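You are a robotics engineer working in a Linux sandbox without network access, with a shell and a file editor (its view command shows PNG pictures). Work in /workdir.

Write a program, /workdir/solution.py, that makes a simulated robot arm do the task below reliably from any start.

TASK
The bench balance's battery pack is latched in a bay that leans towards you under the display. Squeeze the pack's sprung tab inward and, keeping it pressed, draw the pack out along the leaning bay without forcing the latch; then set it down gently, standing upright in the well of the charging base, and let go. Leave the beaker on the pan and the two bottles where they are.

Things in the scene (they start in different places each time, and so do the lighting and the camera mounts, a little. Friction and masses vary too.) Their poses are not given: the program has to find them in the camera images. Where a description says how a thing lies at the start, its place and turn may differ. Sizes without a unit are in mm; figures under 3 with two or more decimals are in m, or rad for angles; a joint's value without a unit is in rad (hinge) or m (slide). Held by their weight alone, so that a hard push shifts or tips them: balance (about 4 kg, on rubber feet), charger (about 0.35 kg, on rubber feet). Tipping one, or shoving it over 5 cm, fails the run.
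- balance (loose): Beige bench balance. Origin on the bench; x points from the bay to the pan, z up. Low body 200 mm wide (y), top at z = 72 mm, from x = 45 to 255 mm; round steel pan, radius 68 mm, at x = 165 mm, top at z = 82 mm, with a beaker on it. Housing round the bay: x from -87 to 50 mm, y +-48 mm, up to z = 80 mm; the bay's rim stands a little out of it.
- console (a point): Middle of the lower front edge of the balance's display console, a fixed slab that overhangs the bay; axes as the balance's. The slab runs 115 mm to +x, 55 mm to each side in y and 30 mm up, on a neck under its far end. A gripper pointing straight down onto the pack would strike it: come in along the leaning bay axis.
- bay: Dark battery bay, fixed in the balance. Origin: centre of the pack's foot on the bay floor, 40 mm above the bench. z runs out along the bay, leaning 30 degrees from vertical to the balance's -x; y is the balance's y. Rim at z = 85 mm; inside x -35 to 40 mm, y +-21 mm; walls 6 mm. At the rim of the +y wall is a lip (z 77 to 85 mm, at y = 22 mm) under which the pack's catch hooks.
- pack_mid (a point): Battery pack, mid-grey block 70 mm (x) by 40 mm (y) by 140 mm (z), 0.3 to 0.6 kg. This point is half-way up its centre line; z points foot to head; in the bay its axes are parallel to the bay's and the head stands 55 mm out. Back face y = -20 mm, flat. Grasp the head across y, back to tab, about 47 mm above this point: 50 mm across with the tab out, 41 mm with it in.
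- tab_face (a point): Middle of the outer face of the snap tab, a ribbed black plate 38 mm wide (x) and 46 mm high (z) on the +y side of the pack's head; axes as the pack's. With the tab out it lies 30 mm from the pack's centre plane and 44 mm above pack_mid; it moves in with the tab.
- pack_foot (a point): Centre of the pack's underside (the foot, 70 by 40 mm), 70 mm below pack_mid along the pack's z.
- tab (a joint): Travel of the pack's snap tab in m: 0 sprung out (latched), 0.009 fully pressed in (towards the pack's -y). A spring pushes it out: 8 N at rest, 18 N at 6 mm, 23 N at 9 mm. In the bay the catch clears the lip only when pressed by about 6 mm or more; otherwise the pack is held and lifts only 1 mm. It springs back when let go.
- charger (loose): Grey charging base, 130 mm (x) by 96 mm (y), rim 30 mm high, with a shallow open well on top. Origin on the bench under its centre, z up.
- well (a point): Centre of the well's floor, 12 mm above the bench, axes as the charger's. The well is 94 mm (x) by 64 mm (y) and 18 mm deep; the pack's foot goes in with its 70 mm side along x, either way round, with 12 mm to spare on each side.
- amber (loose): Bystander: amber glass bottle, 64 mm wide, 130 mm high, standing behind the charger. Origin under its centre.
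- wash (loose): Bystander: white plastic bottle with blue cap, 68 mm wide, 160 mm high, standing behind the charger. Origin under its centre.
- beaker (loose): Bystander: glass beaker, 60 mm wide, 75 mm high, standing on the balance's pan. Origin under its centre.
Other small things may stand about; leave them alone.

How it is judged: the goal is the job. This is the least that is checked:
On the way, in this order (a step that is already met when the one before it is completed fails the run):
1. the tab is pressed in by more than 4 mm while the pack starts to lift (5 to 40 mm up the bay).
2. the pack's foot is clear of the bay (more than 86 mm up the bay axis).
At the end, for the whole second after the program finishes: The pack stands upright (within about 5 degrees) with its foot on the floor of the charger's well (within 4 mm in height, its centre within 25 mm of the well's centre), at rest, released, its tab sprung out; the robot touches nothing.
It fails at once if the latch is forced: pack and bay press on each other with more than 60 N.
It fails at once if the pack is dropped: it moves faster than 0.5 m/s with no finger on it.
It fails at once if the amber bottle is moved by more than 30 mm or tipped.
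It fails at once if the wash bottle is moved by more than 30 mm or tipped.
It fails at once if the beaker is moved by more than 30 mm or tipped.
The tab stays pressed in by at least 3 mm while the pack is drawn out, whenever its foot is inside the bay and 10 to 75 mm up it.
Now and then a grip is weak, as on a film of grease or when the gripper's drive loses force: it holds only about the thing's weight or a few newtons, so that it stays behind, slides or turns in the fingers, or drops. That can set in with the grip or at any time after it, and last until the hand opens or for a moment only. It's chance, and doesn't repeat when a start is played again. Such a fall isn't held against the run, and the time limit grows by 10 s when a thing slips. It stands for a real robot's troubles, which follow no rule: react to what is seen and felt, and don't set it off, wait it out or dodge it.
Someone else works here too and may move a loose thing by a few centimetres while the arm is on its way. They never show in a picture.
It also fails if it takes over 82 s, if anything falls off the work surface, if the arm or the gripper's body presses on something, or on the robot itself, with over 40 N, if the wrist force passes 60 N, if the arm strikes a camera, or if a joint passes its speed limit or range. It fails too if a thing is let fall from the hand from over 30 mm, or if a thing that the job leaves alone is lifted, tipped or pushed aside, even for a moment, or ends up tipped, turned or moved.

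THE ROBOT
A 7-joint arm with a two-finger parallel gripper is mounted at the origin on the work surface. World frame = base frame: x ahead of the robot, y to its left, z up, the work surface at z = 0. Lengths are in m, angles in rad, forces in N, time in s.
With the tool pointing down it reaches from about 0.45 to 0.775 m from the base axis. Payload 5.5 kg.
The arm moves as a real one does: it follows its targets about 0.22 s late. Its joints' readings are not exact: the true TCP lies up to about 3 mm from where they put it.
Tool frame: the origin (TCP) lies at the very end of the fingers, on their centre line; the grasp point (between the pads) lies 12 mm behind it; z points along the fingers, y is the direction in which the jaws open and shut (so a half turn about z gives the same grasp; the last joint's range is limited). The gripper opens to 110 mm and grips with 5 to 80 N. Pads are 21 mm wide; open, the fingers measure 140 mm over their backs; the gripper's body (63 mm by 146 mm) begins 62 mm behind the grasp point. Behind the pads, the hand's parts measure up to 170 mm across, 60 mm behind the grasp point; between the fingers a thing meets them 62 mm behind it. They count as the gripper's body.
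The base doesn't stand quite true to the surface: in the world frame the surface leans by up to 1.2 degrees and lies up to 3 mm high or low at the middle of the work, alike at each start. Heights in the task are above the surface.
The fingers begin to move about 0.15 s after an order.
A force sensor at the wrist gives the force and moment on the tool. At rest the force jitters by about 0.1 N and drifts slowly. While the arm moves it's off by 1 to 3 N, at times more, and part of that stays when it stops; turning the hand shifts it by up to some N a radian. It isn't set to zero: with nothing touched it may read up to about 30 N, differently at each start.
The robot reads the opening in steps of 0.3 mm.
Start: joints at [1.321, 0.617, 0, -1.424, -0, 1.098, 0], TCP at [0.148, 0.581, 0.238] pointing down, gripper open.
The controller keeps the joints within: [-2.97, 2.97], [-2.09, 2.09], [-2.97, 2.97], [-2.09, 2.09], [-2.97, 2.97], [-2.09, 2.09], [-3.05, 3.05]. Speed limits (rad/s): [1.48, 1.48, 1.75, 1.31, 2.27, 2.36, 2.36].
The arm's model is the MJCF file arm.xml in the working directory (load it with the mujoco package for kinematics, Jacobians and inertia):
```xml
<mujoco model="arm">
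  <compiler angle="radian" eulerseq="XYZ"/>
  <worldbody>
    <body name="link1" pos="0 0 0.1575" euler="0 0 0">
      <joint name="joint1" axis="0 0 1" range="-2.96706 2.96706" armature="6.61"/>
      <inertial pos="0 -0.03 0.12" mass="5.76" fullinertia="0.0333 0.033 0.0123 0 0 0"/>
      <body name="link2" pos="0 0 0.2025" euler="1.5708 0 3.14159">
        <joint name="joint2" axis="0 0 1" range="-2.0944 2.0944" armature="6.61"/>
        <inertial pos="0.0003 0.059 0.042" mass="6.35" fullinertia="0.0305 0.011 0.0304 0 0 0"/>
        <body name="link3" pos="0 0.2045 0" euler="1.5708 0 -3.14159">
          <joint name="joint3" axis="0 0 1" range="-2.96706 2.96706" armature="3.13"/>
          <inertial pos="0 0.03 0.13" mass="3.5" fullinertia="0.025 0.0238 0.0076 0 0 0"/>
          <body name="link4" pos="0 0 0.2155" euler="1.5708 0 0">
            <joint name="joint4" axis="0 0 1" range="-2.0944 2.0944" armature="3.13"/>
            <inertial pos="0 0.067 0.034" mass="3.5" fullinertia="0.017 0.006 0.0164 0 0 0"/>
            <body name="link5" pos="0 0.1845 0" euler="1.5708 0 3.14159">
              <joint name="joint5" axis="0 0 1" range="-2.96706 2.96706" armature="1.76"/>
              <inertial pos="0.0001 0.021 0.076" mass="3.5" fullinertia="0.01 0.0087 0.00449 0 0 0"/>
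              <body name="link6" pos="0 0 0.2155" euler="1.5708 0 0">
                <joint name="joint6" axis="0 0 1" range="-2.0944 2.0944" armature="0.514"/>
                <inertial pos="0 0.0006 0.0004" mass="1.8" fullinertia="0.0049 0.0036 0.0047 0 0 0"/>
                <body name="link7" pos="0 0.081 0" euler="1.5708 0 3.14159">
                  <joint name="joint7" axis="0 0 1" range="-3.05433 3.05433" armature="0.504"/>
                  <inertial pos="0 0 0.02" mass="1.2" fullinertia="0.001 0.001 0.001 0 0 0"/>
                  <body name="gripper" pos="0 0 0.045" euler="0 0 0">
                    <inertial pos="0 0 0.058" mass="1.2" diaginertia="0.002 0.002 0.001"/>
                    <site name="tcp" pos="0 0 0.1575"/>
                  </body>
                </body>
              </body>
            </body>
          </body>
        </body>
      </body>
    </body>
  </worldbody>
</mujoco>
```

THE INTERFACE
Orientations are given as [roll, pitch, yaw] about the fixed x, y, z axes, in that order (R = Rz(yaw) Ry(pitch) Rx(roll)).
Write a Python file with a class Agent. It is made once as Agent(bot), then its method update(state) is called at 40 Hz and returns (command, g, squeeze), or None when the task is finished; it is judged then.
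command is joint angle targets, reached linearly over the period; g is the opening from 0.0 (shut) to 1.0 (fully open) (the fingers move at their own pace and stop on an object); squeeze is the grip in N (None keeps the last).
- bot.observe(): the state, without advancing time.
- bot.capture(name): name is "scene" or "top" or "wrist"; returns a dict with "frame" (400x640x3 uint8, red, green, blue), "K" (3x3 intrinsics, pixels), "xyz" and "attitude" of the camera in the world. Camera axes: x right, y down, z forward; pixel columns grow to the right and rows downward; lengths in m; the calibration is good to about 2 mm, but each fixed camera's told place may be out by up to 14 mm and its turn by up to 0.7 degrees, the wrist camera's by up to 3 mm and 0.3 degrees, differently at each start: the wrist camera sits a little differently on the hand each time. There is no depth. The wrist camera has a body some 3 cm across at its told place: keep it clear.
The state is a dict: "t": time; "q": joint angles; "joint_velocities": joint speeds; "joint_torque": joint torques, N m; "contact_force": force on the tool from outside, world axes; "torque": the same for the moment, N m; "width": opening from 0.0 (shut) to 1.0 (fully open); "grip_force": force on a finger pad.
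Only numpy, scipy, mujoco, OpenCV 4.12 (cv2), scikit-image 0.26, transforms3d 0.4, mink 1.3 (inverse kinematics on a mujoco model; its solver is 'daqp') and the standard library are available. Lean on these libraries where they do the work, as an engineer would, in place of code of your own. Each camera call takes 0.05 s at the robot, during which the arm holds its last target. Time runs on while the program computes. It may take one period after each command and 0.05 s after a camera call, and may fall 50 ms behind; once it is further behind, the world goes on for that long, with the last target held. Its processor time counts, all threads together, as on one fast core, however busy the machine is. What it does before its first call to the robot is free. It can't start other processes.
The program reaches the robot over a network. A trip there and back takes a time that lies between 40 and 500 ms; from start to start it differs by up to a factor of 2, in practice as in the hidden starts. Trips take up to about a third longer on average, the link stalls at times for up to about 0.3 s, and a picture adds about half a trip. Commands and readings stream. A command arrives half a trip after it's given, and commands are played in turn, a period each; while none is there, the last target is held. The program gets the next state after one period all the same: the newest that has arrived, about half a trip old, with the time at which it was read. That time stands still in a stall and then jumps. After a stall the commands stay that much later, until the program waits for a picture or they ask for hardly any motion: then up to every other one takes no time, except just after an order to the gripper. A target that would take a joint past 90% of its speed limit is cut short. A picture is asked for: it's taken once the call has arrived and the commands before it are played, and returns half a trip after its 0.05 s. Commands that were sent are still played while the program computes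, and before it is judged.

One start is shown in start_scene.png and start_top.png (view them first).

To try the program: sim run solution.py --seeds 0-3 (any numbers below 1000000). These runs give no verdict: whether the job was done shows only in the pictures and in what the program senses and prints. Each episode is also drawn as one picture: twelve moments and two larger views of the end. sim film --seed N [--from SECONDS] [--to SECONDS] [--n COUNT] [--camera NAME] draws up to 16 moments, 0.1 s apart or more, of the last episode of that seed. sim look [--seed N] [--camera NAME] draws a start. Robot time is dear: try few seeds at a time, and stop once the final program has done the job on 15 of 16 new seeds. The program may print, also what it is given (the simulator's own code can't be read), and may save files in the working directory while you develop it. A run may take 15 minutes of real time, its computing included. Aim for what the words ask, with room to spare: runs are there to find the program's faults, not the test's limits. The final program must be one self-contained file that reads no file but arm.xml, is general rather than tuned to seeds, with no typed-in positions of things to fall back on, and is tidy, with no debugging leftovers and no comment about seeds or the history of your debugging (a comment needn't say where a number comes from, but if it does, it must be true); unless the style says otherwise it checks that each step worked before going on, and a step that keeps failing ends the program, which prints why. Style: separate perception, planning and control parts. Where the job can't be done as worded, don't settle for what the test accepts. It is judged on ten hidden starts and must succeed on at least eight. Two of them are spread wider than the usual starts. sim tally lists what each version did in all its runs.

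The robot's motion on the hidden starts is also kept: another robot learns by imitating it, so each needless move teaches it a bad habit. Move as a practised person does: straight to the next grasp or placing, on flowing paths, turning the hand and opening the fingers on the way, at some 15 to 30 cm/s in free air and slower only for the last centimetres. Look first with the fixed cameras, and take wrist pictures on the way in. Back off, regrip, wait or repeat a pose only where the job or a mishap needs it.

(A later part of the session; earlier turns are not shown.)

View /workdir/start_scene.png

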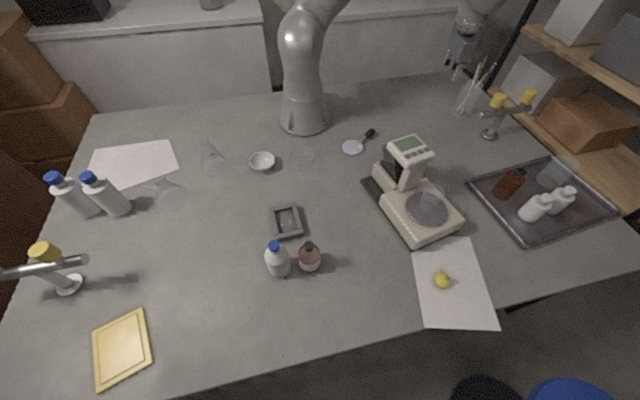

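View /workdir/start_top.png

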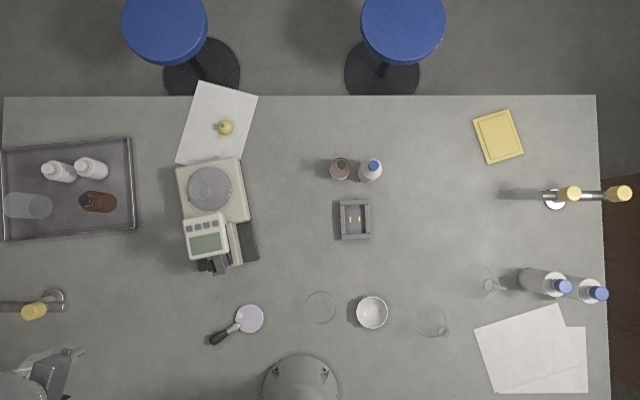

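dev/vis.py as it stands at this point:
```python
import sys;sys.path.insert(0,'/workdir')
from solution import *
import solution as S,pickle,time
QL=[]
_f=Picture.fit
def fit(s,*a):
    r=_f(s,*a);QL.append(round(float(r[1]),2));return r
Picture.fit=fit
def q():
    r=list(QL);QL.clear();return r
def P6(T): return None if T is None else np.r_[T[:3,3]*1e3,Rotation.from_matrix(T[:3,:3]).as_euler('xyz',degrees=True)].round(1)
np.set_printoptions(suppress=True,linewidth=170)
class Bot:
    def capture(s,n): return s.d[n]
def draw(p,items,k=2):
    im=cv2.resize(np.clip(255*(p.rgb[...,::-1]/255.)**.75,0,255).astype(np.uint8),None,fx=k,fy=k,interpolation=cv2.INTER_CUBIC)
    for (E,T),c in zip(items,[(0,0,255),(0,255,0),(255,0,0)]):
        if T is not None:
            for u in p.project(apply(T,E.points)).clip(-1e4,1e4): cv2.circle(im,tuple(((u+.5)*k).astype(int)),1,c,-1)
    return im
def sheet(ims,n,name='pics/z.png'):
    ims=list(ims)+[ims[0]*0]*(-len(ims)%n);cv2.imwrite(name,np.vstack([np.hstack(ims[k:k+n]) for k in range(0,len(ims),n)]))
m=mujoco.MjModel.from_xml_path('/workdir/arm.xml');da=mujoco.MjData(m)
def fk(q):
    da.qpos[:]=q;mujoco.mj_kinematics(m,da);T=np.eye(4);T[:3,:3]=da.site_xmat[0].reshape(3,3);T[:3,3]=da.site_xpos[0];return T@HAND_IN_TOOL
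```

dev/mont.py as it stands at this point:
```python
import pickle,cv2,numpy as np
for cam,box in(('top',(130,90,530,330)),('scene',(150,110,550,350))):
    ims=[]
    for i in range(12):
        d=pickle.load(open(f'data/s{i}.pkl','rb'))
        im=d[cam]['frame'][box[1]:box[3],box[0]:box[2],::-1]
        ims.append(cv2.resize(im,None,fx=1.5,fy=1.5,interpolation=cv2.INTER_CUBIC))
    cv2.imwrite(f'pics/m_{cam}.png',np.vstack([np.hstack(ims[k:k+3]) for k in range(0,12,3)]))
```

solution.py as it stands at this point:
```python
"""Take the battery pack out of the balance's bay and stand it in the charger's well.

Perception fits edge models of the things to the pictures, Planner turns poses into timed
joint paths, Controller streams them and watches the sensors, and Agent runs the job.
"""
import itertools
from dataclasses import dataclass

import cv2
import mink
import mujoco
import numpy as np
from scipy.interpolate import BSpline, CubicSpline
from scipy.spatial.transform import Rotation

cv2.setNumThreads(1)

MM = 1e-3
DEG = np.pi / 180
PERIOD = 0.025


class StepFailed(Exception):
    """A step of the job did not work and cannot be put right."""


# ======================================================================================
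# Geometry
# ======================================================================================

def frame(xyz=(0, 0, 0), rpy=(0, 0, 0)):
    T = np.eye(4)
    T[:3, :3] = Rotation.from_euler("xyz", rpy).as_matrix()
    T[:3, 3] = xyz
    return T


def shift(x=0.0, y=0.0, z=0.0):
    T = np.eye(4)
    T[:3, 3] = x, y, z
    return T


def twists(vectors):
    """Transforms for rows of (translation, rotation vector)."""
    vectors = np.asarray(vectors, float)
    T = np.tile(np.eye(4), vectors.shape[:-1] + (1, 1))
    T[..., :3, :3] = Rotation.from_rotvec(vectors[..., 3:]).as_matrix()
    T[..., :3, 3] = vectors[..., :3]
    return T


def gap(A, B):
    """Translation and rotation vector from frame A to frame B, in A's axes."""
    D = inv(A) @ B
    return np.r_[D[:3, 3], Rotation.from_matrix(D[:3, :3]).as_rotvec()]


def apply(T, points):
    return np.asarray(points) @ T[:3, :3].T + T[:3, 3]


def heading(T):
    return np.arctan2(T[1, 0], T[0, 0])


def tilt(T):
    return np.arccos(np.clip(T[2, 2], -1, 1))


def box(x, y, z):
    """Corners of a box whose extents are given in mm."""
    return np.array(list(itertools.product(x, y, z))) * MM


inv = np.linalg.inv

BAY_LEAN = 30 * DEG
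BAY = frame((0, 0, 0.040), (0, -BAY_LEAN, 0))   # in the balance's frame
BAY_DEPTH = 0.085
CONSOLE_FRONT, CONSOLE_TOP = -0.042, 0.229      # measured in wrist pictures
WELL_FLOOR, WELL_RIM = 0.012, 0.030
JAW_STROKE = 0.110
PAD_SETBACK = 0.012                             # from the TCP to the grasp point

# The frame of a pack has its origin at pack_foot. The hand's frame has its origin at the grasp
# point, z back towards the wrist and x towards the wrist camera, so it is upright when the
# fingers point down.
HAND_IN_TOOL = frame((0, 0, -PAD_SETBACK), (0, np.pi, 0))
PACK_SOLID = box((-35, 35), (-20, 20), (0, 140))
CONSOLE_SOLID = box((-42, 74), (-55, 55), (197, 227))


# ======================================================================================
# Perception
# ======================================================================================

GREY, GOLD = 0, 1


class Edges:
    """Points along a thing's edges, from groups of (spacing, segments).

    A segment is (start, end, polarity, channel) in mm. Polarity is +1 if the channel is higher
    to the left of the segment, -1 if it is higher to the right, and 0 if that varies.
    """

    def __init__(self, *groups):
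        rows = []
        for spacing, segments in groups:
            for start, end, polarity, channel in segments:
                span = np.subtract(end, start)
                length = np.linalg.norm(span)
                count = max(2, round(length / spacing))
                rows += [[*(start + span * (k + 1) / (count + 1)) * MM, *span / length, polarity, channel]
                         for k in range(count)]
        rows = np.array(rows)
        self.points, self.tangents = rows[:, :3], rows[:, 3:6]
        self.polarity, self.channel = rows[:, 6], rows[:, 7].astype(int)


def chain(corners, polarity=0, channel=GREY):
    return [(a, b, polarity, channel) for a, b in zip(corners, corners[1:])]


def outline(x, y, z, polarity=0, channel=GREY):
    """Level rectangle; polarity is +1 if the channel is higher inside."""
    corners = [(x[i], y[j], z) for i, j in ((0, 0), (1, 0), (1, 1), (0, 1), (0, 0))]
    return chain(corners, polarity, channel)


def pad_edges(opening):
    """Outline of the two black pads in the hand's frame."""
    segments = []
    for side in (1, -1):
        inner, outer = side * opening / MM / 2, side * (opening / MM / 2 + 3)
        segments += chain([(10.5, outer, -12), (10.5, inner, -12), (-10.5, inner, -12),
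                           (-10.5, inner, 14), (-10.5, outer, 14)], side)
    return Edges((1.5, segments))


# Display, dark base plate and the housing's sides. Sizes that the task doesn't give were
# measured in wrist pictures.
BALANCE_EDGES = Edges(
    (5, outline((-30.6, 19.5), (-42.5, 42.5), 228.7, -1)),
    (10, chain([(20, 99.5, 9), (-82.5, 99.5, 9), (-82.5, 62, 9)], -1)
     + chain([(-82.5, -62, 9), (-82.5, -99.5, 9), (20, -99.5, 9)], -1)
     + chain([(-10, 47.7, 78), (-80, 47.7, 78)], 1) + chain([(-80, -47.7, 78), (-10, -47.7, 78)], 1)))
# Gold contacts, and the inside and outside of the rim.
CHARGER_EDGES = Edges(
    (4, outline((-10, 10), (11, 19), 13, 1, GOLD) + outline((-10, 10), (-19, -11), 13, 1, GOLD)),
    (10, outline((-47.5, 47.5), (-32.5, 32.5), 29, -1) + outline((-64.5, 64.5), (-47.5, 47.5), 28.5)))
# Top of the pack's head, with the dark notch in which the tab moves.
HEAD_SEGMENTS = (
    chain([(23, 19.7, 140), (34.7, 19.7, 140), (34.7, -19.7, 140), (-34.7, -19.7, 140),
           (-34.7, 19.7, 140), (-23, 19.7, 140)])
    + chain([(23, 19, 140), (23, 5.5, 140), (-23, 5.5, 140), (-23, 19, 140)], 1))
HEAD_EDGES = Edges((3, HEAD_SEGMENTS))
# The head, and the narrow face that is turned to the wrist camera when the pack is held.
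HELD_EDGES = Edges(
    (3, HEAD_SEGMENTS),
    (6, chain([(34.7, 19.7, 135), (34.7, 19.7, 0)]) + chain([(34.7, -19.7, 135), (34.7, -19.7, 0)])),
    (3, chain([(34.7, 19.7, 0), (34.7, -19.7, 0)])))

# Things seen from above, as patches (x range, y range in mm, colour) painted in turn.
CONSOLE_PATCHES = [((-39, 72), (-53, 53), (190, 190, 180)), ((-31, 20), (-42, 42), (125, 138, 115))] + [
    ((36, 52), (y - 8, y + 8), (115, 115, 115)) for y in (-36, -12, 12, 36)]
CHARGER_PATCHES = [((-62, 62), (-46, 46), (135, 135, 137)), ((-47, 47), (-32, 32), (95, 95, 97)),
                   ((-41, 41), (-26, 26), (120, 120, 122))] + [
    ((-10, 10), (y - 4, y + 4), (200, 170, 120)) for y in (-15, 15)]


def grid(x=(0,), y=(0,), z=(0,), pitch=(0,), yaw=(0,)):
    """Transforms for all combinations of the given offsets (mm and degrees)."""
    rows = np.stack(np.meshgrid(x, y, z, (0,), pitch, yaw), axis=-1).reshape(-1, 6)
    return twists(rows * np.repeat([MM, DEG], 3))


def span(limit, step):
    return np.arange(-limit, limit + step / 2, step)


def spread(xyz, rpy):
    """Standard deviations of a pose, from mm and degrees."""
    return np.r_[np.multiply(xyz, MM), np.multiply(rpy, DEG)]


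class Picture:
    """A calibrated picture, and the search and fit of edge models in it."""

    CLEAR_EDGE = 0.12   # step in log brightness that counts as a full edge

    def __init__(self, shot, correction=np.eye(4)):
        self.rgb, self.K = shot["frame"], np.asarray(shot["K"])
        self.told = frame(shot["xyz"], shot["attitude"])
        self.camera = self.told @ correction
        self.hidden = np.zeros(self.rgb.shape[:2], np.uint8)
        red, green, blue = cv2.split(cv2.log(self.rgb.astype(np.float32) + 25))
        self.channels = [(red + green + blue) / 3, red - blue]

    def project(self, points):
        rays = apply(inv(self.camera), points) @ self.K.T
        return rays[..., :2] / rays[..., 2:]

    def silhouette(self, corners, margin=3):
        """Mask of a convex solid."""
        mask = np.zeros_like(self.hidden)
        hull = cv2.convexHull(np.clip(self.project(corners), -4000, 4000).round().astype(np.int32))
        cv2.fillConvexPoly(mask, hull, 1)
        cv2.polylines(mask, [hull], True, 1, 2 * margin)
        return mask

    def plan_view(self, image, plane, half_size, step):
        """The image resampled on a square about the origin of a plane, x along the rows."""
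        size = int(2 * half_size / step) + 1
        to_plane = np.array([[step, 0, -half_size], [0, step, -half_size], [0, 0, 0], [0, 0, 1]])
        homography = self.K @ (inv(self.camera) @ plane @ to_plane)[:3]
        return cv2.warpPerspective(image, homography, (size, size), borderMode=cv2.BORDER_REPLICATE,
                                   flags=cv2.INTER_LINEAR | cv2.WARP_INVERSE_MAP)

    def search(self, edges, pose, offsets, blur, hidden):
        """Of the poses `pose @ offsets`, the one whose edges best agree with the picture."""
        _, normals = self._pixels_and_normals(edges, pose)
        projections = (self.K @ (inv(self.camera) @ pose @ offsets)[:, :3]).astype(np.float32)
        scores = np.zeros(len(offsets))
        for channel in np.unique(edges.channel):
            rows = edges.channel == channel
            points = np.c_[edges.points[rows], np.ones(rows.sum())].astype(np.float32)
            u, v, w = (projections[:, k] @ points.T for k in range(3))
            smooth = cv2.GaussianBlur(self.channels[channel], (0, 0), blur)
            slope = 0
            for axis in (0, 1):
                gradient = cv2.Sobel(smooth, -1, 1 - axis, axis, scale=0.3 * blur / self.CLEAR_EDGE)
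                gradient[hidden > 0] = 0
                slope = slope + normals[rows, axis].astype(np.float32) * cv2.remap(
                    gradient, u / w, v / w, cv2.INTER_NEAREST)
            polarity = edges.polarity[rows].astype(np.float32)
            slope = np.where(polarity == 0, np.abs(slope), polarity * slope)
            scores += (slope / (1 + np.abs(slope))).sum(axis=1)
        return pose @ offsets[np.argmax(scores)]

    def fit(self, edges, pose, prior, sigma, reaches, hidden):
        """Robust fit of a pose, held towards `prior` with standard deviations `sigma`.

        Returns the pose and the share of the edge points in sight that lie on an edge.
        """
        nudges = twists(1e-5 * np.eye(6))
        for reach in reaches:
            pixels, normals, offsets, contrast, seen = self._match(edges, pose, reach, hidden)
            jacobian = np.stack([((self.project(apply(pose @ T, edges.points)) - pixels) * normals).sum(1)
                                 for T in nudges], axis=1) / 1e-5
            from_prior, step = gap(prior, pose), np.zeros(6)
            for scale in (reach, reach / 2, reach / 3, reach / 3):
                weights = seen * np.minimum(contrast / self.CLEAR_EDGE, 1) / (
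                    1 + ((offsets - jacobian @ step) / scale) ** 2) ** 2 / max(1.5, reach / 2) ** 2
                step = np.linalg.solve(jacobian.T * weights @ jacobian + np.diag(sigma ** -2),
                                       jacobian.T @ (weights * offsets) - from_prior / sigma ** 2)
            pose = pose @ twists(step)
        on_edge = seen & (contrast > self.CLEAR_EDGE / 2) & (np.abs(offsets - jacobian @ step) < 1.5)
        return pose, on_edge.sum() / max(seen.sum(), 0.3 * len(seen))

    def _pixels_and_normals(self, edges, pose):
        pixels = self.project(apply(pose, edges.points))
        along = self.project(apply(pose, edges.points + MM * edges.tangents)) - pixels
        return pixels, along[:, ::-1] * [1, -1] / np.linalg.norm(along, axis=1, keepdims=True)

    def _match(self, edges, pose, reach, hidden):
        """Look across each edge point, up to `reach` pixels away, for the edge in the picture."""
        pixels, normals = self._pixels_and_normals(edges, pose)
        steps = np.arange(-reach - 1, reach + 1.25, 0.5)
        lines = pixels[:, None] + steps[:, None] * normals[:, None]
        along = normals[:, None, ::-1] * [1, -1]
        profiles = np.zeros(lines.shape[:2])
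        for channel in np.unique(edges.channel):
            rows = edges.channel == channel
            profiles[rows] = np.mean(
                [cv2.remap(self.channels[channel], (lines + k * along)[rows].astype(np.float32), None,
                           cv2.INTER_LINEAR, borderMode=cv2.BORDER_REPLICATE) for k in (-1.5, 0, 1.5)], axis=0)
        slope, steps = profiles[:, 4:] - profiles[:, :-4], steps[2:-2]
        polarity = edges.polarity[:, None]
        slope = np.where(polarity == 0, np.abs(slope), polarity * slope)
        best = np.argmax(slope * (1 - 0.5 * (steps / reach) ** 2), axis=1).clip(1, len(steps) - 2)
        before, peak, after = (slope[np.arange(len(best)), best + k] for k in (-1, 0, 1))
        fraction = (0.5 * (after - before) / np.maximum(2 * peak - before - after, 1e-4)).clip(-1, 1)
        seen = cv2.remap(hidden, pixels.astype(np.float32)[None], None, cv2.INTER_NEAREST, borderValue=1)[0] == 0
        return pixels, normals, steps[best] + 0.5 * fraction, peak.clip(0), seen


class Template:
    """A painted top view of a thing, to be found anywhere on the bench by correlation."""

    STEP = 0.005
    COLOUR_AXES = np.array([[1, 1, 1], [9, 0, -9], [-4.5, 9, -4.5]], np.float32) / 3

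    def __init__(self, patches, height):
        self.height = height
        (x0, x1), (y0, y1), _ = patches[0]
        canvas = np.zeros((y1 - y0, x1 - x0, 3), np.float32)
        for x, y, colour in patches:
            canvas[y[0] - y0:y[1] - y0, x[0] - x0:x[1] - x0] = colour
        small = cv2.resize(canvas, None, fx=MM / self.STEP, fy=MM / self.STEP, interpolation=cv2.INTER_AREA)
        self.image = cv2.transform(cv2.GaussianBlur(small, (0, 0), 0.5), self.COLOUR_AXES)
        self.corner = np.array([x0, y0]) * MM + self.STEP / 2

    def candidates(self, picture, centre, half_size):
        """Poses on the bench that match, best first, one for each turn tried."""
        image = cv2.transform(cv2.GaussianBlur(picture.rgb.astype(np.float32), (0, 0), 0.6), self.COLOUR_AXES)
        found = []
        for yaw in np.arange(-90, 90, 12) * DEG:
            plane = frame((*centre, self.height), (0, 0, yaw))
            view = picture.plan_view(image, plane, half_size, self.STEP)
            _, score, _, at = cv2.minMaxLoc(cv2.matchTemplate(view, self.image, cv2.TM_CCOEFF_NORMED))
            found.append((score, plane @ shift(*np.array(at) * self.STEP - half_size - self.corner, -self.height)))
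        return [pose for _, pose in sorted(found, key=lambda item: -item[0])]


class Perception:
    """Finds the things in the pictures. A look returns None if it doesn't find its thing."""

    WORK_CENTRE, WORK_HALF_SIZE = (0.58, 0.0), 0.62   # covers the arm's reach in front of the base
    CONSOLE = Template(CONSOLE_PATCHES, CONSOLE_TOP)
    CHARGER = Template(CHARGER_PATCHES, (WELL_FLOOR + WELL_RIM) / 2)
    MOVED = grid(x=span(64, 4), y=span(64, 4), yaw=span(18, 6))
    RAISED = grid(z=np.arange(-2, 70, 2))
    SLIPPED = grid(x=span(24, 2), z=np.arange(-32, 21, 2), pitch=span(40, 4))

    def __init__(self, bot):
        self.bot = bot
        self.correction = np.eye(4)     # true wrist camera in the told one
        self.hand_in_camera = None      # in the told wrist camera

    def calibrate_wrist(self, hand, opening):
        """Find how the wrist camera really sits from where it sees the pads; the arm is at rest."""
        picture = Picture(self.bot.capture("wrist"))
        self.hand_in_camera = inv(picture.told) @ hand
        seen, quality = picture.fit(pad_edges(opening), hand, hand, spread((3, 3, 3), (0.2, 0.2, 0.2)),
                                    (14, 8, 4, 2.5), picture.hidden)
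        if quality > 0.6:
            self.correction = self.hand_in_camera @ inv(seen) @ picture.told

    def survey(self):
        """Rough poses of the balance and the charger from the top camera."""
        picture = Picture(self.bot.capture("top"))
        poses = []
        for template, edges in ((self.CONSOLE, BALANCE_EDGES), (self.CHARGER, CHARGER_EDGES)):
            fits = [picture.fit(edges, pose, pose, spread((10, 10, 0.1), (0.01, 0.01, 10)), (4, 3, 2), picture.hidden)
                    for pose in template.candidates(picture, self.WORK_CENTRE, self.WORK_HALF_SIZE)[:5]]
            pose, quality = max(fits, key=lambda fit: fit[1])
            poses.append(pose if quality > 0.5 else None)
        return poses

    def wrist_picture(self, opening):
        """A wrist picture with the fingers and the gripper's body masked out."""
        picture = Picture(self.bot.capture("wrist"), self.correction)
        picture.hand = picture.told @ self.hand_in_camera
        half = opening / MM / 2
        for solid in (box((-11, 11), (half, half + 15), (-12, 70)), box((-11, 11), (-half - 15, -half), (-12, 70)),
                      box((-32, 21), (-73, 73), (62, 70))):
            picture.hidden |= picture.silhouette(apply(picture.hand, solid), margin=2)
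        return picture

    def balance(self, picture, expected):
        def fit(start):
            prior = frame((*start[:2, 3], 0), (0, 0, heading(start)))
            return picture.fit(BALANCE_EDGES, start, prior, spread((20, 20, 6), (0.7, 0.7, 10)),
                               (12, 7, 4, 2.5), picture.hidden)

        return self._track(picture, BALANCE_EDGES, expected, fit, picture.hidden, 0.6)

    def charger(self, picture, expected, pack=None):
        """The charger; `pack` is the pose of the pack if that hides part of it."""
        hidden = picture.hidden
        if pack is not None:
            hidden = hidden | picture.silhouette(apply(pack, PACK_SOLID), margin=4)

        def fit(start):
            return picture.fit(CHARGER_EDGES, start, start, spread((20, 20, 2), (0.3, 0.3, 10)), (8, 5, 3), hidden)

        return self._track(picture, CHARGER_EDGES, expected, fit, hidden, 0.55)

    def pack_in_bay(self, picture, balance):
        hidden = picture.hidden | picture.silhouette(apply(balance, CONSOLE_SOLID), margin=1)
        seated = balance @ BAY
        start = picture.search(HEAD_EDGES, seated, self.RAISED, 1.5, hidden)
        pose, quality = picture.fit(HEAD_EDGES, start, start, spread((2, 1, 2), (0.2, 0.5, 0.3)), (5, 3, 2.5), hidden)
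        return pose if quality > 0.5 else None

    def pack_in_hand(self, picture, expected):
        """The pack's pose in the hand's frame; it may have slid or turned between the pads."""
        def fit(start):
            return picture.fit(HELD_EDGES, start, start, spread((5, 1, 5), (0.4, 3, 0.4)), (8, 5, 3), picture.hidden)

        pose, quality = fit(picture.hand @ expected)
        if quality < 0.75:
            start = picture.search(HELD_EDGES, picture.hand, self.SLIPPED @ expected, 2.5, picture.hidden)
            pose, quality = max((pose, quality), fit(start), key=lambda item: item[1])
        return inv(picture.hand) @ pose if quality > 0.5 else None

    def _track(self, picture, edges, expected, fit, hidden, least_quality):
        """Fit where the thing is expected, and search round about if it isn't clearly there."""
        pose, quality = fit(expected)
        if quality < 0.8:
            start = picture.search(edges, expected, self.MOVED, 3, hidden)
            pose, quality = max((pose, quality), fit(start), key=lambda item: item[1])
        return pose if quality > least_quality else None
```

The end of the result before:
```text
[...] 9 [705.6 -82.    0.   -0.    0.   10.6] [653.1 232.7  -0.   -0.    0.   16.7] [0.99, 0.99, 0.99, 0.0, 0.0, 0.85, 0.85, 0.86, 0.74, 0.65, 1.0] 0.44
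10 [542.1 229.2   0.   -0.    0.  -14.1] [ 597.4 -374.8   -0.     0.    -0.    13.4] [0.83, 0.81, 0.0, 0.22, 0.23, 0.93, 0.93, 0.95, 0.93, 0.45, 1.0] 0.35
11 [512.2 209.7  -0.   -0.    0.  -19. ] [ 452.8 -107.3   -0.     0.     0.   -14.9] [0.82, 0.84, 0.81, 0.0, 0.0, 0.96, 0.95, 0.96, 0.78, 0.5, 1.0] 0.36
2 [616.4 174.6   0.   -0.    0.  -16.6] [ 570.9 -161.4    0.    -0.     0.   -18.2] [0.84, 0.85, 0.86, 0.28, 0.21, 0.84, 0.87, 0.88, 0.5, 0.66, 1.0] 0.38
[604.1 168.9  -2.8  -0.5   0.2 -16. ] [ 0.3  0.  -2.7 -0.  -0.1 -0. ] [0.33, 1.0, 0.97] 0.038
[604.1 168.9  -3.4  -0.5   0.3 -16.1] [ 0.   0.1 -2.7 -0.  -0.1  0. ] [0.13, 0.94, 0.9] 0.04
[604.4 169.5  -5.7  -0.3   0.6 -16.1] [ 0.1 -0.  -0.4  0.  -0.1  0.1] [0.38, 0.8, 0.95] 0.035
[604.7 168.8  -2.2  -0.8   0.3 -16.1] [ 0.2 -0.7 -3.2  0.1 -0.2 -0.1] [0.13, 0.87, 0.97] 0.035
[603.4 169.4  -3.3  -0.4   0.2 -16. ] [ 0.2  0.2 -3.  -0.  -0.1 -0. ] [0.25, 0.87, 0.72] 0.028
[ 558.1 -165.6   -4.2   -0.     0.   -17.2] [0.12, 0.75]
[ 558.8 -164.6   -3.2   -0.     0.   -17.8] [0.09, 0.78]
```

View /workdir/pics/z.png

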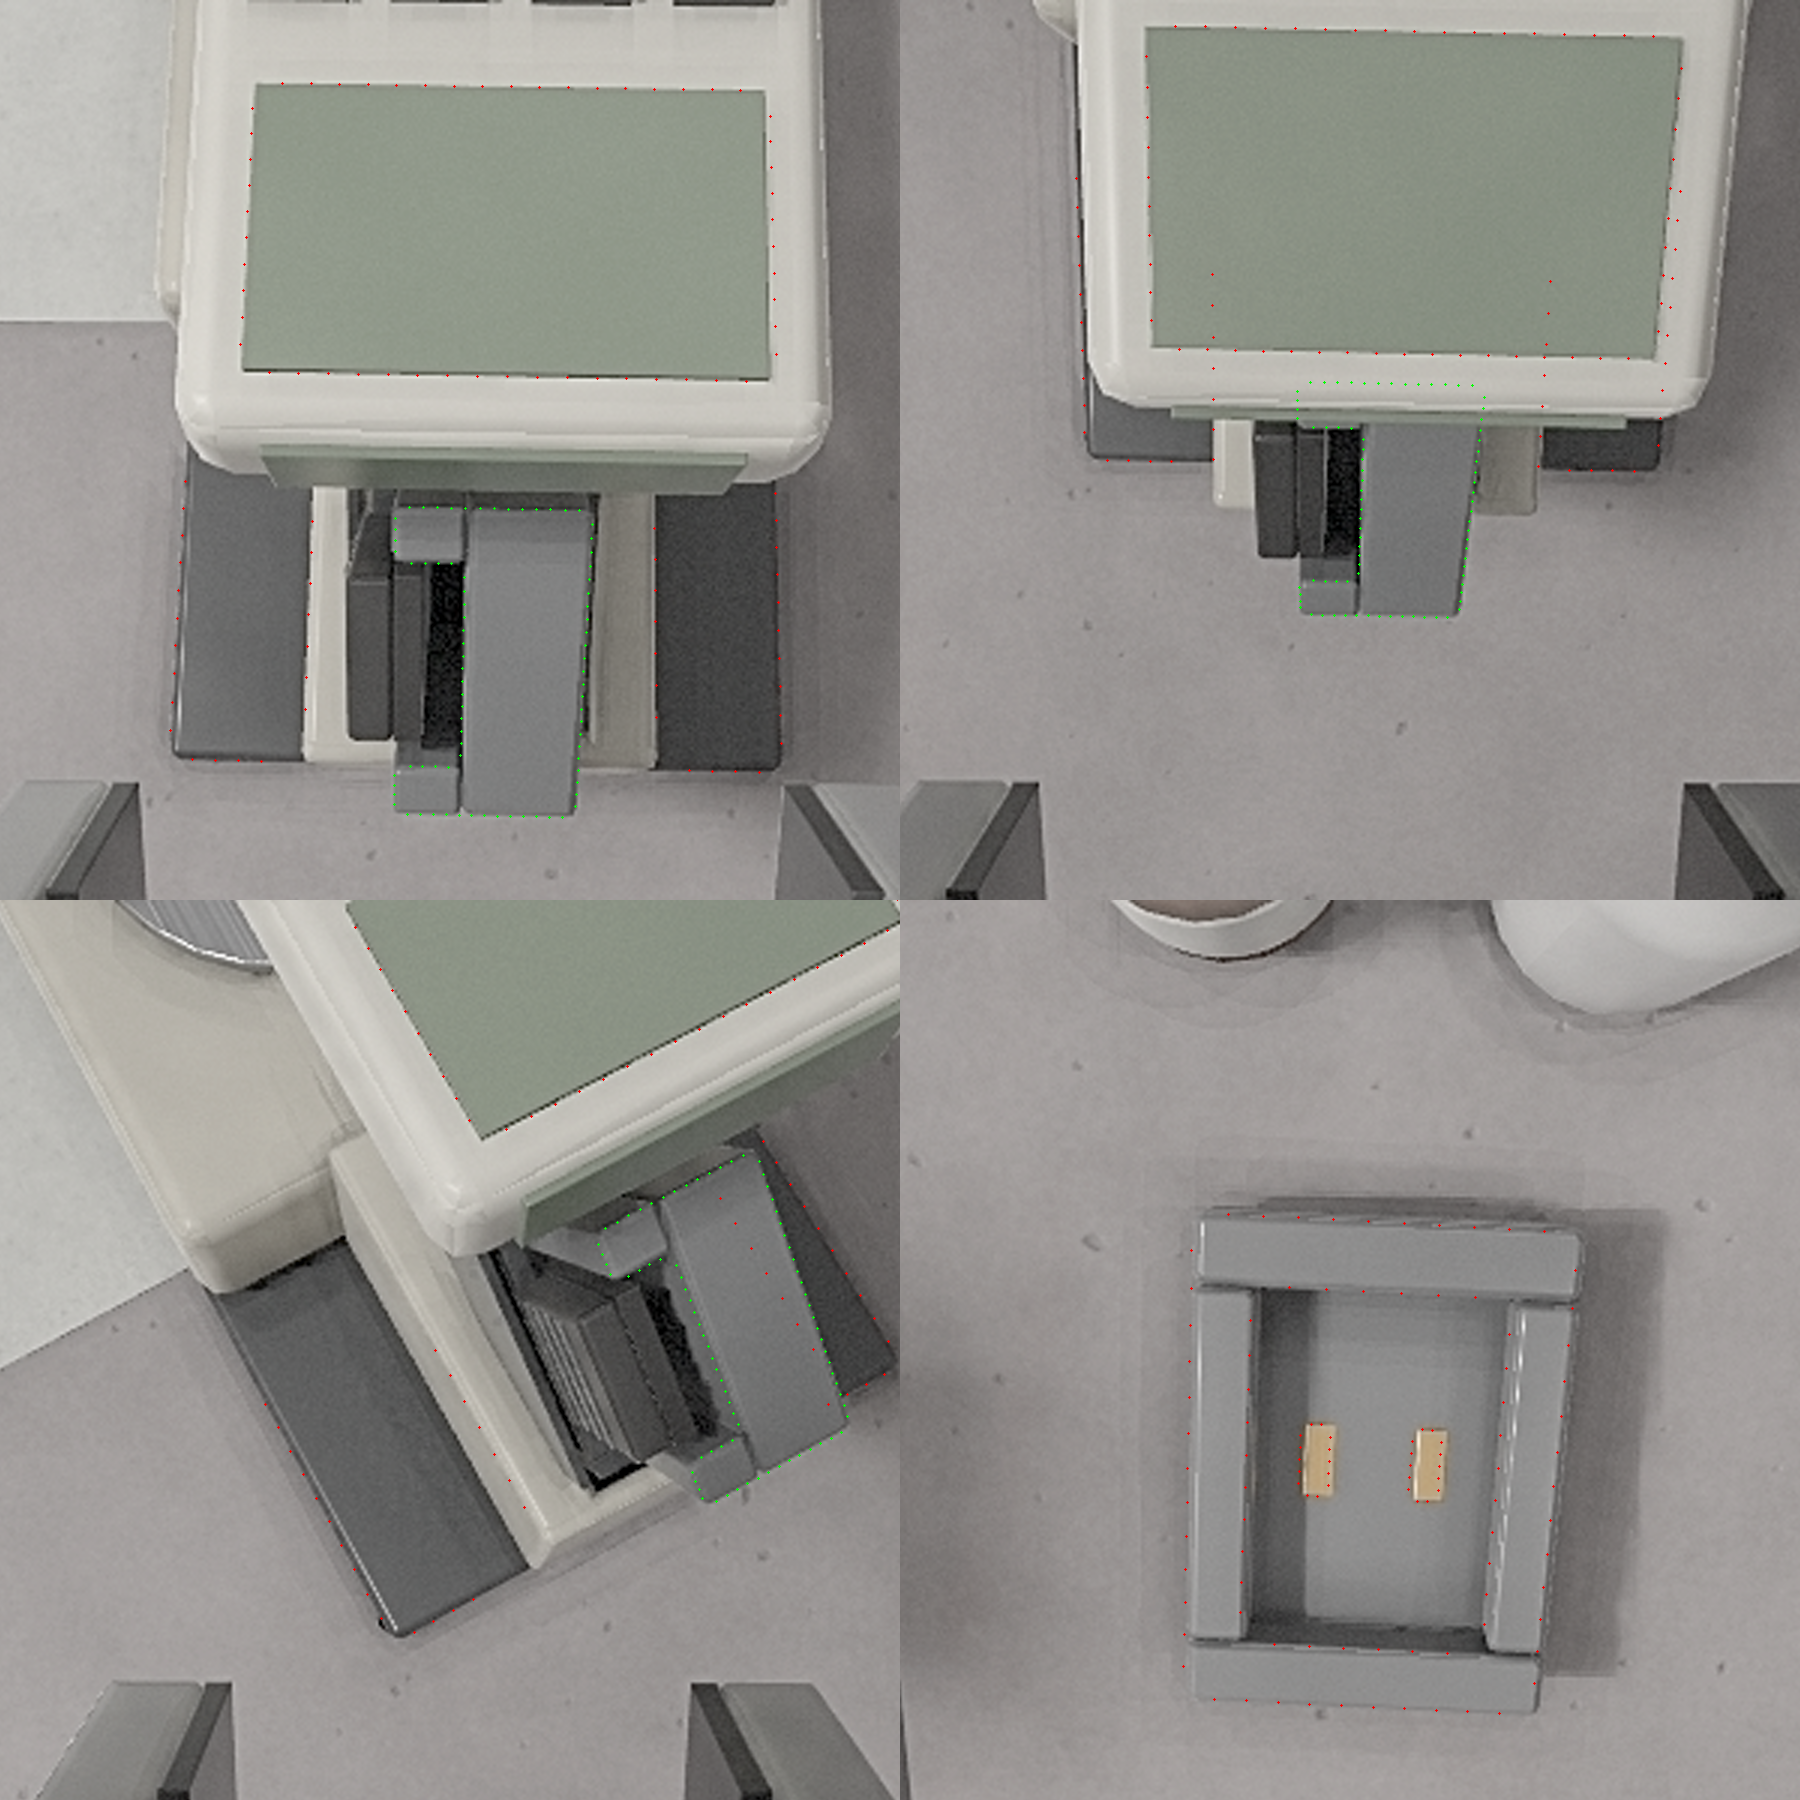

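```bash
cd /workdir; python - <<'E'
s=open('dev/p1.py').read()
s=s.replace('''    (10, chain([(20, 99.5, 9), (-82.5, 99.5, 9), (-82.5, 62, 9)], -1)
     + chain([(-82.5, -62, 9), (-82.5, -99.5, 9), (20, -99.5, 9)], -1)
     + chain([(-10, 47.7, 78), (-80, 47.7, 78)], 1) + chain([(-80, -47.7, 78), (-10, -47.7, 78)], 1)))''','''    (7, chain([(-10, 99.5, 9), (-82.5, 99.5, 9), (-82.5, 62, 9)], -1)
     + chain([(-82.5, -62, 9), (-82.5, -99.5, 9), (-10, -99.5, 9)], -1)
     + chain([(-35, 47.7, 78), (-80, 47.7, 78)], 1) + chain([(-80, -47.7, 78), (-35, -47.7, 78)], 1)))''')
s=s.replace("outline((-64.5, 64.5), (-47.5, 47.5), 28.5)","outline((-64.3, 64.3), (-47.2, 47.2), 28.5)")
open('dev/p1.py','w').write(s)
E
cat > dev/p2.py <<'E'
# ======================================================================================
# Planning
# ======================================================================================

class Arm:
    """Kinematics of the arm, in terms of the hand's frame."""

    SPEED_LIMITS = np.array([1.48, 1.48, 1.75, 1.31, 2.27, 2.36, 2.36])
    JOINT_LIMITS = np.array([2.95, 2.08, 2.95, 2.086, 2.95, 2.08, 3.03])
    SHOULDER = np.array([0, 0, 0.36])
    WRIST_IN_HAND = np.array([0, 0, 0.2835 - PAD_SETBACK])
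    FOLDED, STRETCHED = 0.415, 0.812     # shoulder to wrist, with the elbow bent or nearly straight

    def __init__(self):
        model = mujoco.MjModel.from_xml_path("arm.xml")
        model.jnt_range[:] = np.c_[-self.JOINT_LIMITS, self.JOINT_LIMITS]
        self.configuration = mink.Configuration(model)
        self.limits = [mink.ConfigurationLimit(model)]
        self.reach_task = mink.FrameTask("tcp", "site", position_cost=1.0, orientation_cost=0.3)
        self.posture_task = mink.PostureTask(model, cost=0.002)

    def hand(self, q):
        self.configuration.update(q)
        return self.configuration.get_transform_frame_to_world("tcp", "site").as_matrix() @ HAND_IN_TOOL

    def jacobian(self, q):
        """Motion of the TCP and turn of the hand, in world axes, for each joint."""
        self.configuration.update(q)
        jacobian = np.zeros((6, 7))
        mujoco.mj_jacSite(self.configuration.model, self.configuration.data, jacobian[:3], jacobian[3:], 0)
        return jacobian

    def stretch(self, hand):
        return np.linalg.norm(apply(hand, self.WRIST_IN_HAND) - self.SHOULDER)

    def follow(self, q, hands):
        """Joint angles along a path of hand poses, moving little and easing the elbow upright."""
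        path = [q]
        self.configuration.update(q)
        for before, hand in zip(hands, hands[1:]):
            posture = path[-1].copy()
            posture[2] *= np.exp(-np.linalg.norm(hand[:3, 3] - before[:3, 3]) / 0.5)
            self.posture_task.set_target(posture)
            self.reach_task.set_target(mink.SE3.from_matrix(hand @ inv(HAND_IN_TOOL)))
            for _ in range(8):
                self.configuration.integrate_inplace(mink.solve_ik(
                    self.configuration, [self.reach_task, self.posture_task], 1.0, "daqp", limits=self.limits), 1.0)
                error = np.abs(self.reach_task.compute_error(self.configuration)).max()
                if error < 1e-4:
                    break
            path.append(self.configuration.q.copy())
        if error > 0.005:
            raise StepFailed(f"the arm cannot reach {hands[-1][:3, 3].round(3)}")
        return np.array(path)


def line(start, end, count=6):
    """Poses on the straight line between two, the first and last included."""
    return list(start @ twists(np.linspace(0, 1, count)[:, None] * gap(start, end)))


def sweep(controls, count=20, turn=0):
    """Poses on a smooth curve guided by control poses, which bends round the robot's base.

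    The hand turns the short way from each control pose to the next; `turn` is the whole turn
    about the vertical if that is to be done the other way round.
    """
    x, y, z = np.array([T[:3, 3] for T in controls]).T
    roll, pitch, yaw = Rotation.from_matrix([T[:3, :3] for T in controls]).as_euler("xyz").T
    yaw = np.unwrap(yaw)
    if turn * (yaw[-1] - yaw[0]) < 0:
        yaw[2:] += np.sign(turn) * 2 * np.pi
    degree = min(3, len(controls) - 1)
    knots = np.r_[[0] * degree, np.linspace(0, 1, len(controls) - degree + 1), [1] * degree]
    curve = BSpline(knots, np.c_[np.hypot(x, y), np.arctan2(y, x), z, roll, pitch, yaw], degree)
    return [frame((r * np.cos(a), r * np.sin(a), h), rpy) for r, a, h, *rpy in curve(np.linspace(0, 1, count))]


@dataclass
class Grasp:
    hand: np.ndarray    # the hand's pose with the tab pressed in
    way_in: np.ndarray  # unit vector from there back along the approach


class Planner:
    """Chooses the hand's poses and paths, and times them."""

    CRUISE = 0.28           # m/s
    ACCELERATION = 0.6      # m/s^2
    JOINT_SPEED_SHARE = 0.6
    BODY_CORNER = np.array([0.0315, 0, 0.062])     # of the gripper, the one nearest the console
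    PRESSED_CENTRE = 0.0005     # of the pack's head in y, with the tab in
    TAB_SHIFT = 0.0045          # how much further to +y that is with the tab out
    DRAWN_OUT = BAY_DEPTH + 0.015
    # Lean of the hand in degrees, and the grasp point's x and z on the pack in mm. The first is
    # along the bay; the others keep the wrist further from the base, and the gripper's body
    # clear of the console by holding the tab nearer its upper front corner.
    GRASPS = [(30, 0, 117), (25, 0, 117), (20, -2, 118), (15, -6, 120), (10, -10, 123), (6, -13, 126),
              (3, -15, 127), (0, -17, 129)]

    def __init__(self, arm):
        self.arm = arm

    def timed(self, q, hands, speeds, first=0.0, last=0.0):
        """Joint targets, one for each period, that take the hand from `q` along a path.

        `speeds` is the speed limit, or one for each pose; `first` and `last` are the end speeds.
        """
        joints = self.arm.follow(q, hands)
        lengths = np.maximum.reduce([
            np.linalg.norm(np.diff([T[:3, 3] for T in hands], axis=0), axis=1),
            (np.abs(np.diff(joints, axis=0)) / Arm.SPEED_LIMITS).max(axis=1) * self.CRUISE / self.JOINT_SPEED_SHARE,
            np.full(len(hands) - 1, 1e-5)])
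        knots = np.r_[0, np.cumsum(lengths)]
        s = np.linspace(0, knots[-1], 150)
        limit = np.interp(s, knots, np.broadcast_to(speeds, knots.shape))
        limit[0], limit[-1] = first, last
        speed = np.sqrt((limit ** 2 + 2 * self.ACCELERATION * np.abs(s[:, None] - s)).min(axis=1))
        times = np.r_[0, np.cumsum(2 * np.diff(s) / (speed[1:] + speed[:-1]))]
        ticks = np.linspace(0, times[-1], int(times[-1] / PERIOD) + 2)[1:]
        return CubicSpline(knots, joints)(np.interp(ticks, times, s))

    def within_reach(self, hand, least=Arm.FOLDED):
        """The pose, leaned outwards about the grasp point as far as the elbow's limit demands."""
        for _ in range(6):
            short = least - self.arm.stretch(hand)
            if short < 1e-4:
                break
            outwards = np.sign(hand[:2, 0] @ hand[:2, 3])
            hand = hand @ frame(rpy=(0, outwards * short / Arm.WRIST_IN_HAND[2], 0))
        return hand

    def grasp(self, balance, pack):
        """The grasp most nearly along the bay from which the elbow can draw the pack out."""
        pack_in_bay = inv(balance @ BAY) @ pack
        for lean, x, z in self.GRASPS:
            hand = pack @ frame((x * MM, self.PRESSED_CENTRE, z * MM), (0, BAY_LEAN - lean * DEG, 0))
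            drawn = shift(*pack[:3, 2] * (self.DRAWN_OUT - pack_in_bay[2, 3])) @ hand
            if self.arm.stretch(drawn) > Arm.FOLDED + 0.002 or (
                    lean <= 10 and self.arm.stretch(hand) > Arm.FOLDED + 0.002):
                break
        slope = max(lean, 6) * DEG
        return Grasp(hand, balance[:3, :3] @ [-np.sin(slope), 0, np.cos(slope)])

    def before(self, grasp, distance):
        """The pose with open fingers round the tab, or `distance` short of it."""
        return self.within_reach(shift(*grasp.way_in * distance) @ grasp.hand @ shift(y=self.TAB_SHIFT))

    def over_console(self, grasp, clearance):
        """The pose on the way in at which the fingertips are `clearance` higher than the console."""
        return self.before(grasp, (CONSOLE_TOP + PAD_SETBACK + clearance - grasp.hand[2, 3]) / grasp.way_in[2])

    def to_balance(self, hand, grasp):
        """Path that stays higher than the console and ends heading in towards the pack."""
        end, entry = self.over_console(grasp, 0.025), self.over_console(grasp, 0.075)
        rising = line(hand, entry, 5)[1]
        rising[:3, 3] = apply(frame(rpy=(0, 0, 0.2 * (np.arctan2(*entry[1::-1, 3]) - np.arctan2(*hand[1::-1, 3])))),
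                              [*hand[:2, 3], max(hand[2, 3], entry[2, 3])])
        return [self.within_reach(T) for T in sweep([hand, rising, entry, end])]

    def draw(self, hand, axis, distance):
        """Path straight along the bay. Near the base the hand has to lean less as it goes."""
        return [self.within_reach(shift(*axis * s) @ hand) for s in np.linspace(0, distance, 11)]

    def standing_pose(self, charger, held):
        """The pack's pose in the well: as it is carried, or turned round if the arm needs that."""
        pack = charger @ shift(z=WELL_FLOOR)
        if self.arm.stretch(pack @ inv(held)) > Arm.STRETCHED - 0.004:
            return pack @ frame(rpy=(0, 0, np.pi))
        return pack

    def to_charger(self, hand, held, balance, standing):
        """Path sideways from the console, round the balance and in front of the bottles.

        It ends with the pack upright, above and short of the well so that the camera sees into it.
        """
        end = standing @ shift(-0.04, 0, 0.055) @ inv(held)
        start_at, end_at = apply(inv(balance), [hand[:3, 3], end[:3, 3]])
        side = np.sign(end_at[1])
        leaving, arriving = hand.copy(), end.copy()
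        leaving[:3, 3] = apply(balance, [min(start_at[0], end_at[0]) - 0.01, side * 0.14, start_at[2] + 0.02])
        arriving[:3, 3] = apply(balance, [end_at[0] - 0.04, side * max(0.22, abs(end_at[1]) - 0.1), end_at[2] + 0.04])
        turn = 0
        if hand[:3, 0] @ end[:3, 0] < 0 and abs(heading(end)) > np.pi / 2:
            turn = np.sign(np.sin(heading(end) - np.arctan2(*end[1::-1, 3])))
        return sweep([hand, leaving, arriving, end], turn=turn)

    def into_well(self, hand, held, standing, depth):
        """Path over the rim and straight down to `depth` below the floor, with its speeds."""
        def above(height):
            return standing @ shift(z=height) @ inv(held)

        path = sweep([hand, above(0.05), above(0.026)], 7) + [above(h) for h in (0.016, 0.008, 0.004, -depth)]
        return path, [0.12] * 6 + [0.07, 0.05, 0.025, 0.012, 0.012]


E
cat > dev/p3.py <<'E'
# ======================================================================================
# Control
# ======================================================================================

class Controller:
    """Streams joint targets and gripper orders. Its moves are generators of commands."""

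    def __init__(self, arm, planner, state):
        self.arm, self.planner = arm, planner
        self.target = np.array(state["q"], float)
        self.jaws, self.squeeze = JAW_STROKE, 20.0
        self.speed = 0.0
        self.states = [state]

    def sense(self, state):
        self.states = self.states[-39:] + [state]

    @property
    def opening(self):
        return self.states[-1]["width"] * JAW_STROKE

    @property
    def hand(self):
        """Where the hand has last been told to be."""
        return self.arm.hand(self.target)

    def force(self, count=2):
        return np.mean([state["contact_force"] for state in self.states[-count:]], axis=0)

    def command(self):
        return self.target, self.jaws / JAW_STROKE, self.squeeze

    def move(self, hands, speeds, last=0.0, jaws=None, watch=None):
        """Follow a path, changing the opening on the way; stop if `watch` gives a reason, and return it."""
        targets = self.planner.timed(self.target, hands, speeds, self.speed, last)
        openings = np.linspace(self.jaws, self.jaws if jaws is None else jaws, len(targets) + 1)[1:]
        for self.target, self.jaws in zip(targets, openings):
            yield self.command()
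            reason = watch and watch()
            if reason:
                self.speed = 0.0
                return reason
        self.speed = last
        return None

    def wait(self, seconds, until=None):
        for _ in range(round(seconds / PERIOD)):
            if until and until():
                return
            yield self.command()

    def settled(self):
        return np.abs(self.states[-1]["q"] - self.target).max() < 0.003

    def back_to(self, q):
        """Take back the targets that were sent after the arm was at `q`."""
        count = 2 + int((np.abs(q - self.target) / Arm.SPEED_LIMITS).max() / 0.3 / PERIOD)
        for self.target in np.linspace(self.target, q, count + 1)[1:]:
            yield self.command()


# ======================================================================================
# The job
# ======================================================================================

class Agent:
    SQUEEZE = 45.0
    OPEN = 0.078

    def __init__(self, bot):
        self.arm = Arm()
        self.plan = Planner(self.arm)
        self.see = Perception(bot)
        self.control = None
        self.job = self.run()

    def update(self, state):
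        if self.control is None:
            self.control = Controller(self.arm, self.plan, state)
        self.control.sense(state)
        try:
            return next(self.job, None)
        except StepFailed as failure:
            print(f"Giving up: {failure}.")
            return None

    def run(self):
        c, see, plan = self.control, self.see, self.plan
        see.calibrate_wrist(c.hand, c.opening)
        balance, charger = see.survey()
        grasp = plan.grasp(balance, balance @ BAY)
        yield from c.move(plan.to_balance(c.hand, grasp), plan.CRUISE, last=0.05, jaws=self.OPEN)
        picture = see.wrist_picture(c.opening)
        balance = see.balance(picture, balance)
        pack = see.pack_in_bay(picture, balance)
        grasp = plan.grasp(balance, pack)
        yield from c.move([plan.within_reach(T) for T in sweep([c.hand, plan.before(grasp, .085), plan.before(grasp, .05)], 8)], .18, last=0.04)
        picture = see.wrist_picture(c.opening)
        balance = see.balance(picture, balance)
        pack = see.pack_in_bay(picture, balance)
        grasp = plan.grasp(balance, pack)
        yield from c.move(sweep([c.hand, plan.before(grasp, .03), plan.before(grasp, 0)], 8), .1, jaws=0.062)
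        c.squeeze = self.SQUEEZE
        yield from c.move(line(c.hand, c.hand), .1, jaws=0.052)
        yield from c.wait(.25)
        see.wrist_picture(c.opening)
        yield from c.move(line(c.hand, grasp.hand), .009, jaws=0.040)
        c.jaws = 0.03
        yield from c.wait(.8)
        held = inv(grasp.hand) @ pack
        see.pack_in_hand(see.wrist_picture(c.opening), held)
        f0 = c.force(4)
        r = yield from c.move(plan.draw(c.hand, pack[:3, 2], plan.DRAWN_OUT), [.03, .05] + [.1] * 9, watch=lambda: np.linalg.norm(c.force() - f0) > 30)
        if r: return
        held = inv(c.hand) @ pack @ shift(z=plan.DRAWN_OUT)
        held = see.pack_in_hand(see.wrist_picture(c.opening), held)
        charger[2, 3] = balance[2, 3]
        standing = plan.standing_pose(charger, held)
        yield from c.move([plan.within_reach(T) for T in plan.to_charger(c.hand, held, balance, standing)], plan.CRUISE, last=.04)
        picture = see.wrist_picture(c.opening)
        held = see.pack_in_hand(picture, held)
        charger = see.charger(picture, charger, picture.hand @ held)
        standing = plan.standing_pose(charger, held)
        path, speeds = plan.into_well(c.hand, held, standing, .01)
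        f0 = c.force(4)
        r = yield from c.move(path, speeds, watch=lambda: c.force()[2] - f0[2] > 5)
        print('touch', r, inv(standing) @ self.arm.hand(c.states[-1]['q']) @ held)
        yield from c.back_to(c.states[-1]['q'])
        yield from c.wait(.4)
        picture = see.wrist_picture(c.opening)
        held = see.pack_in_hand(picture, held)
        charger = see.charger(picture, charger, picture.hand @ held)
        c.jaws = 0.041
        yield from c.move(line(c.hand, c.hand @ shift(y=plan.TAB_SHIFT)), .012, jaws=0.051)
        c.jaws = self.OPEN
        yield from c.wait(.3)
        yield from c.move(line(c.hand, c.hand @ shift(z=.07)), .15)
        see.wrist_picture(c.opening)
E
cat dev/p0.py dev/p1.py dev/p2.py dev/p3.py > solution.py
cat > dev/t2.py <<'E'
from vis import *
b=Bot();pe=Perception(b);arm=Arm();pl=Planner(arm)
for i in range(12):
    b.d=pickle.load(open(f'data/s{i}.pkl','rb'));B,C=pe.survey();q0=b.d['state']['q'];out=[];Q=[]
    def go(h,v):
        global q0
        t=time.time();J=pl.timed(q0,h,v);out.append((round(len(J)/40,1),int((time.time()-t)*1e3),float((np.abs(np.diff(J,axis=0))*40/Arm.SPEED_LIMITS).max().round(2))));q0=J[-1];Q.append(J)
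    try:
        K=B@BAY;g=pl.grasp(B,K);go(pl.to_balance(arm.hand(q0),g),.28);go([pl.within_reach(T) for T in line(arm.hand(q0),pl.before(g,0),10)],.15)
        l0=P6(arm.hand(q0))[4];qg=q0
        go(pl.draw(arm.hand(q0),K[:3,2],.1),.1);l1=P6(arm.hand(q0))[4];held=inv(arm.hand(q0))@K@shift(z=.1);st=pl.standing_pose(C,held)
        go([pl.within_reach(T) for T in pl.to_charger(arm.hand(q0),held,B,st)],.28);go(*pl.into_well(arm.hand(q0),held,st,.01))
    except StepFailed as e: print(e)
    print(i,P6(g.hand)[4],l0,l1,round(P6(st)[5]),out,qg.round(2),q0.round(2))
E
python dev/t2.py
```

```text
0 -30.0 -30.0 -30.0 9 [(2.2, 11, 0.36), (1.2, 5, 0.2), (1.2, 4, 0.14), (2.2, 9, 0.61), (2.5, 3, 0.27)] [ 0.96  0.76 -0.47 -1.73 -0.28  0.42  1.23] [-0.09  1.02 -0.   -1.05  0.    1.08 -0.24]
1 -30.0 -30.0 -30.0 -4 [(3.8, 7, 0.43), (1.2, 4, 0.23), (1.2, 5, 0.15), (2.2, 10, 0.61), (2.4, 4, 0.26)] [-0.36  0.65 -0.01 -1.84  0.97  0.39 -1.53] [ 0.64  0.86 -0.28 -1.4   0.27  0.92  0.35]
2 -30.0 -30.0 -30.0 -18 [(2.4, 7, 0.34), (1.2, 3, 0.22), (1.2, 3, 0.15), (2.0, 7, 0.61), (2.5, 4, 0.26)] [ 0.85  0.69 -0.46 -1.86 -0.32  0.29  1.12] [-0.18  0.79 -0.12 -1.52  0.12  0.84 -0.04]
3 -6.0 -6.0 -1.9 -14 [(3.8, 10, 0.32), (1.1, 5, 0.22), (1.2, 5, 0.18), (2.1, 6, 0.46), (2.5, 2, 0.26)] [-0.18  0.47 -0.29 -2.07  0.34  0.56 -0.78] [ 0.38  0.97 -0.03 -1.2   0.3   1.39  0.48]
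4 -30.0 -30.0 -30.0 -15 [(1.9, 7, 0.6), (1.2, 2, 0.23), (1.2, 4, 0.16), (2.3, 9, 0.62), (2.4, 4, 0.26)] [ 1.16  0.63 -0.49 -1.99 -0.52  0.37  1.56] [-0.14  0.76 -0.16 -1.57  0.15  0.82 -0.09]
5 0.0 0.5 6.7 -19 [(3.7, 5, 0.3), (1.1, 3, 0.23), (1.2, 5, 0.15), (2.3, 5, 0.41), (2.4, 2, 0.25)] [-0.08  0.46 -0.34 -2.08  0.25  0.65 -0.43] [ 0.44  1.01  0.02 -1.19  0.42  1.44  0.62]
6 -30.0 -30.0 -30.0 -6 [(2.0, 7, 0.47), (1.2, 3, 0.23), (1.2, 3, 0.16), (2.1, 6, 0.62), (2.4, 3, 0.25)] [ 1.03  0.66 -0.44 -1.92 -0.41  0.26  1.17] [-0.15  0.67 -0.16 -1.76  0.15  0.72 -0.29]
7 -10.0 -10.0 -7.3 13 [(4.3, 9, 0.35), (1.1, 5, 0.22), (1.2, 5, 0.17), (3.1, 8, 0.6), (2.7, 3, 0.28)] [-0.47  0.49 -0.29 -2.05  0.47  0.52 -0.93] [ 0.56  1.24  0.05 -0.65  0.08  1.63  0.35]
8 -10.0 -10.0 -5.5 -6 [(2.3, 8, 0.33), (1.1, 4, 0.24), (1.2, 4, 0.18), (2.2, 8, 0.6), (2.5, 3, 0.27)] [ 0.63  0.47 -0.23 -2.06  0.15  0.45  0.1 ] [-0.31  1.11 -0.27 -0.95  0.09  1.51 -0.4 ]
9 -30.0 -30.0 -30.0 16 [(3.6, 7, 0.43), (1.2, 4, 0.23), (1.2, 5, 0.16), (1.7, 7, 0.6), (2.5, 3, 0.27)] [-0.22  0.69  0.01 -1.75  0.75  0.28 -1.09] [ 0.47  0.99 -0.23 -1.12  0.22  1.05 -0.06]
10 -30.0 -30.0 -30.0 13 [(2.1, 10, 0.51), (1.2, 4, 0.24), (1.2, 3, 0.16), (3.1, 6, 0.62), (2.4, 2, 0.26)] [ 1.06  0.64 -0.48 -1.97 -0.48  0.3   1.39] [-0.53  1.   -0.04 -1.09  0.04  1.06 -0.81]
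11 -25.0 -25.0 -25.0 -15 [(2.1, 7, 0.47), (1.2, 3, 0.23), (1.2, 5, 0.16), (1.9, 8, 0.64), (2.4, 3, 0.24)] [ 1.01  0.59 -0.44 -2.   -0.35  0.37  1.32] [-0.02  0.63 -0.26 -1.86  0.22  0.77 -0.14]
```

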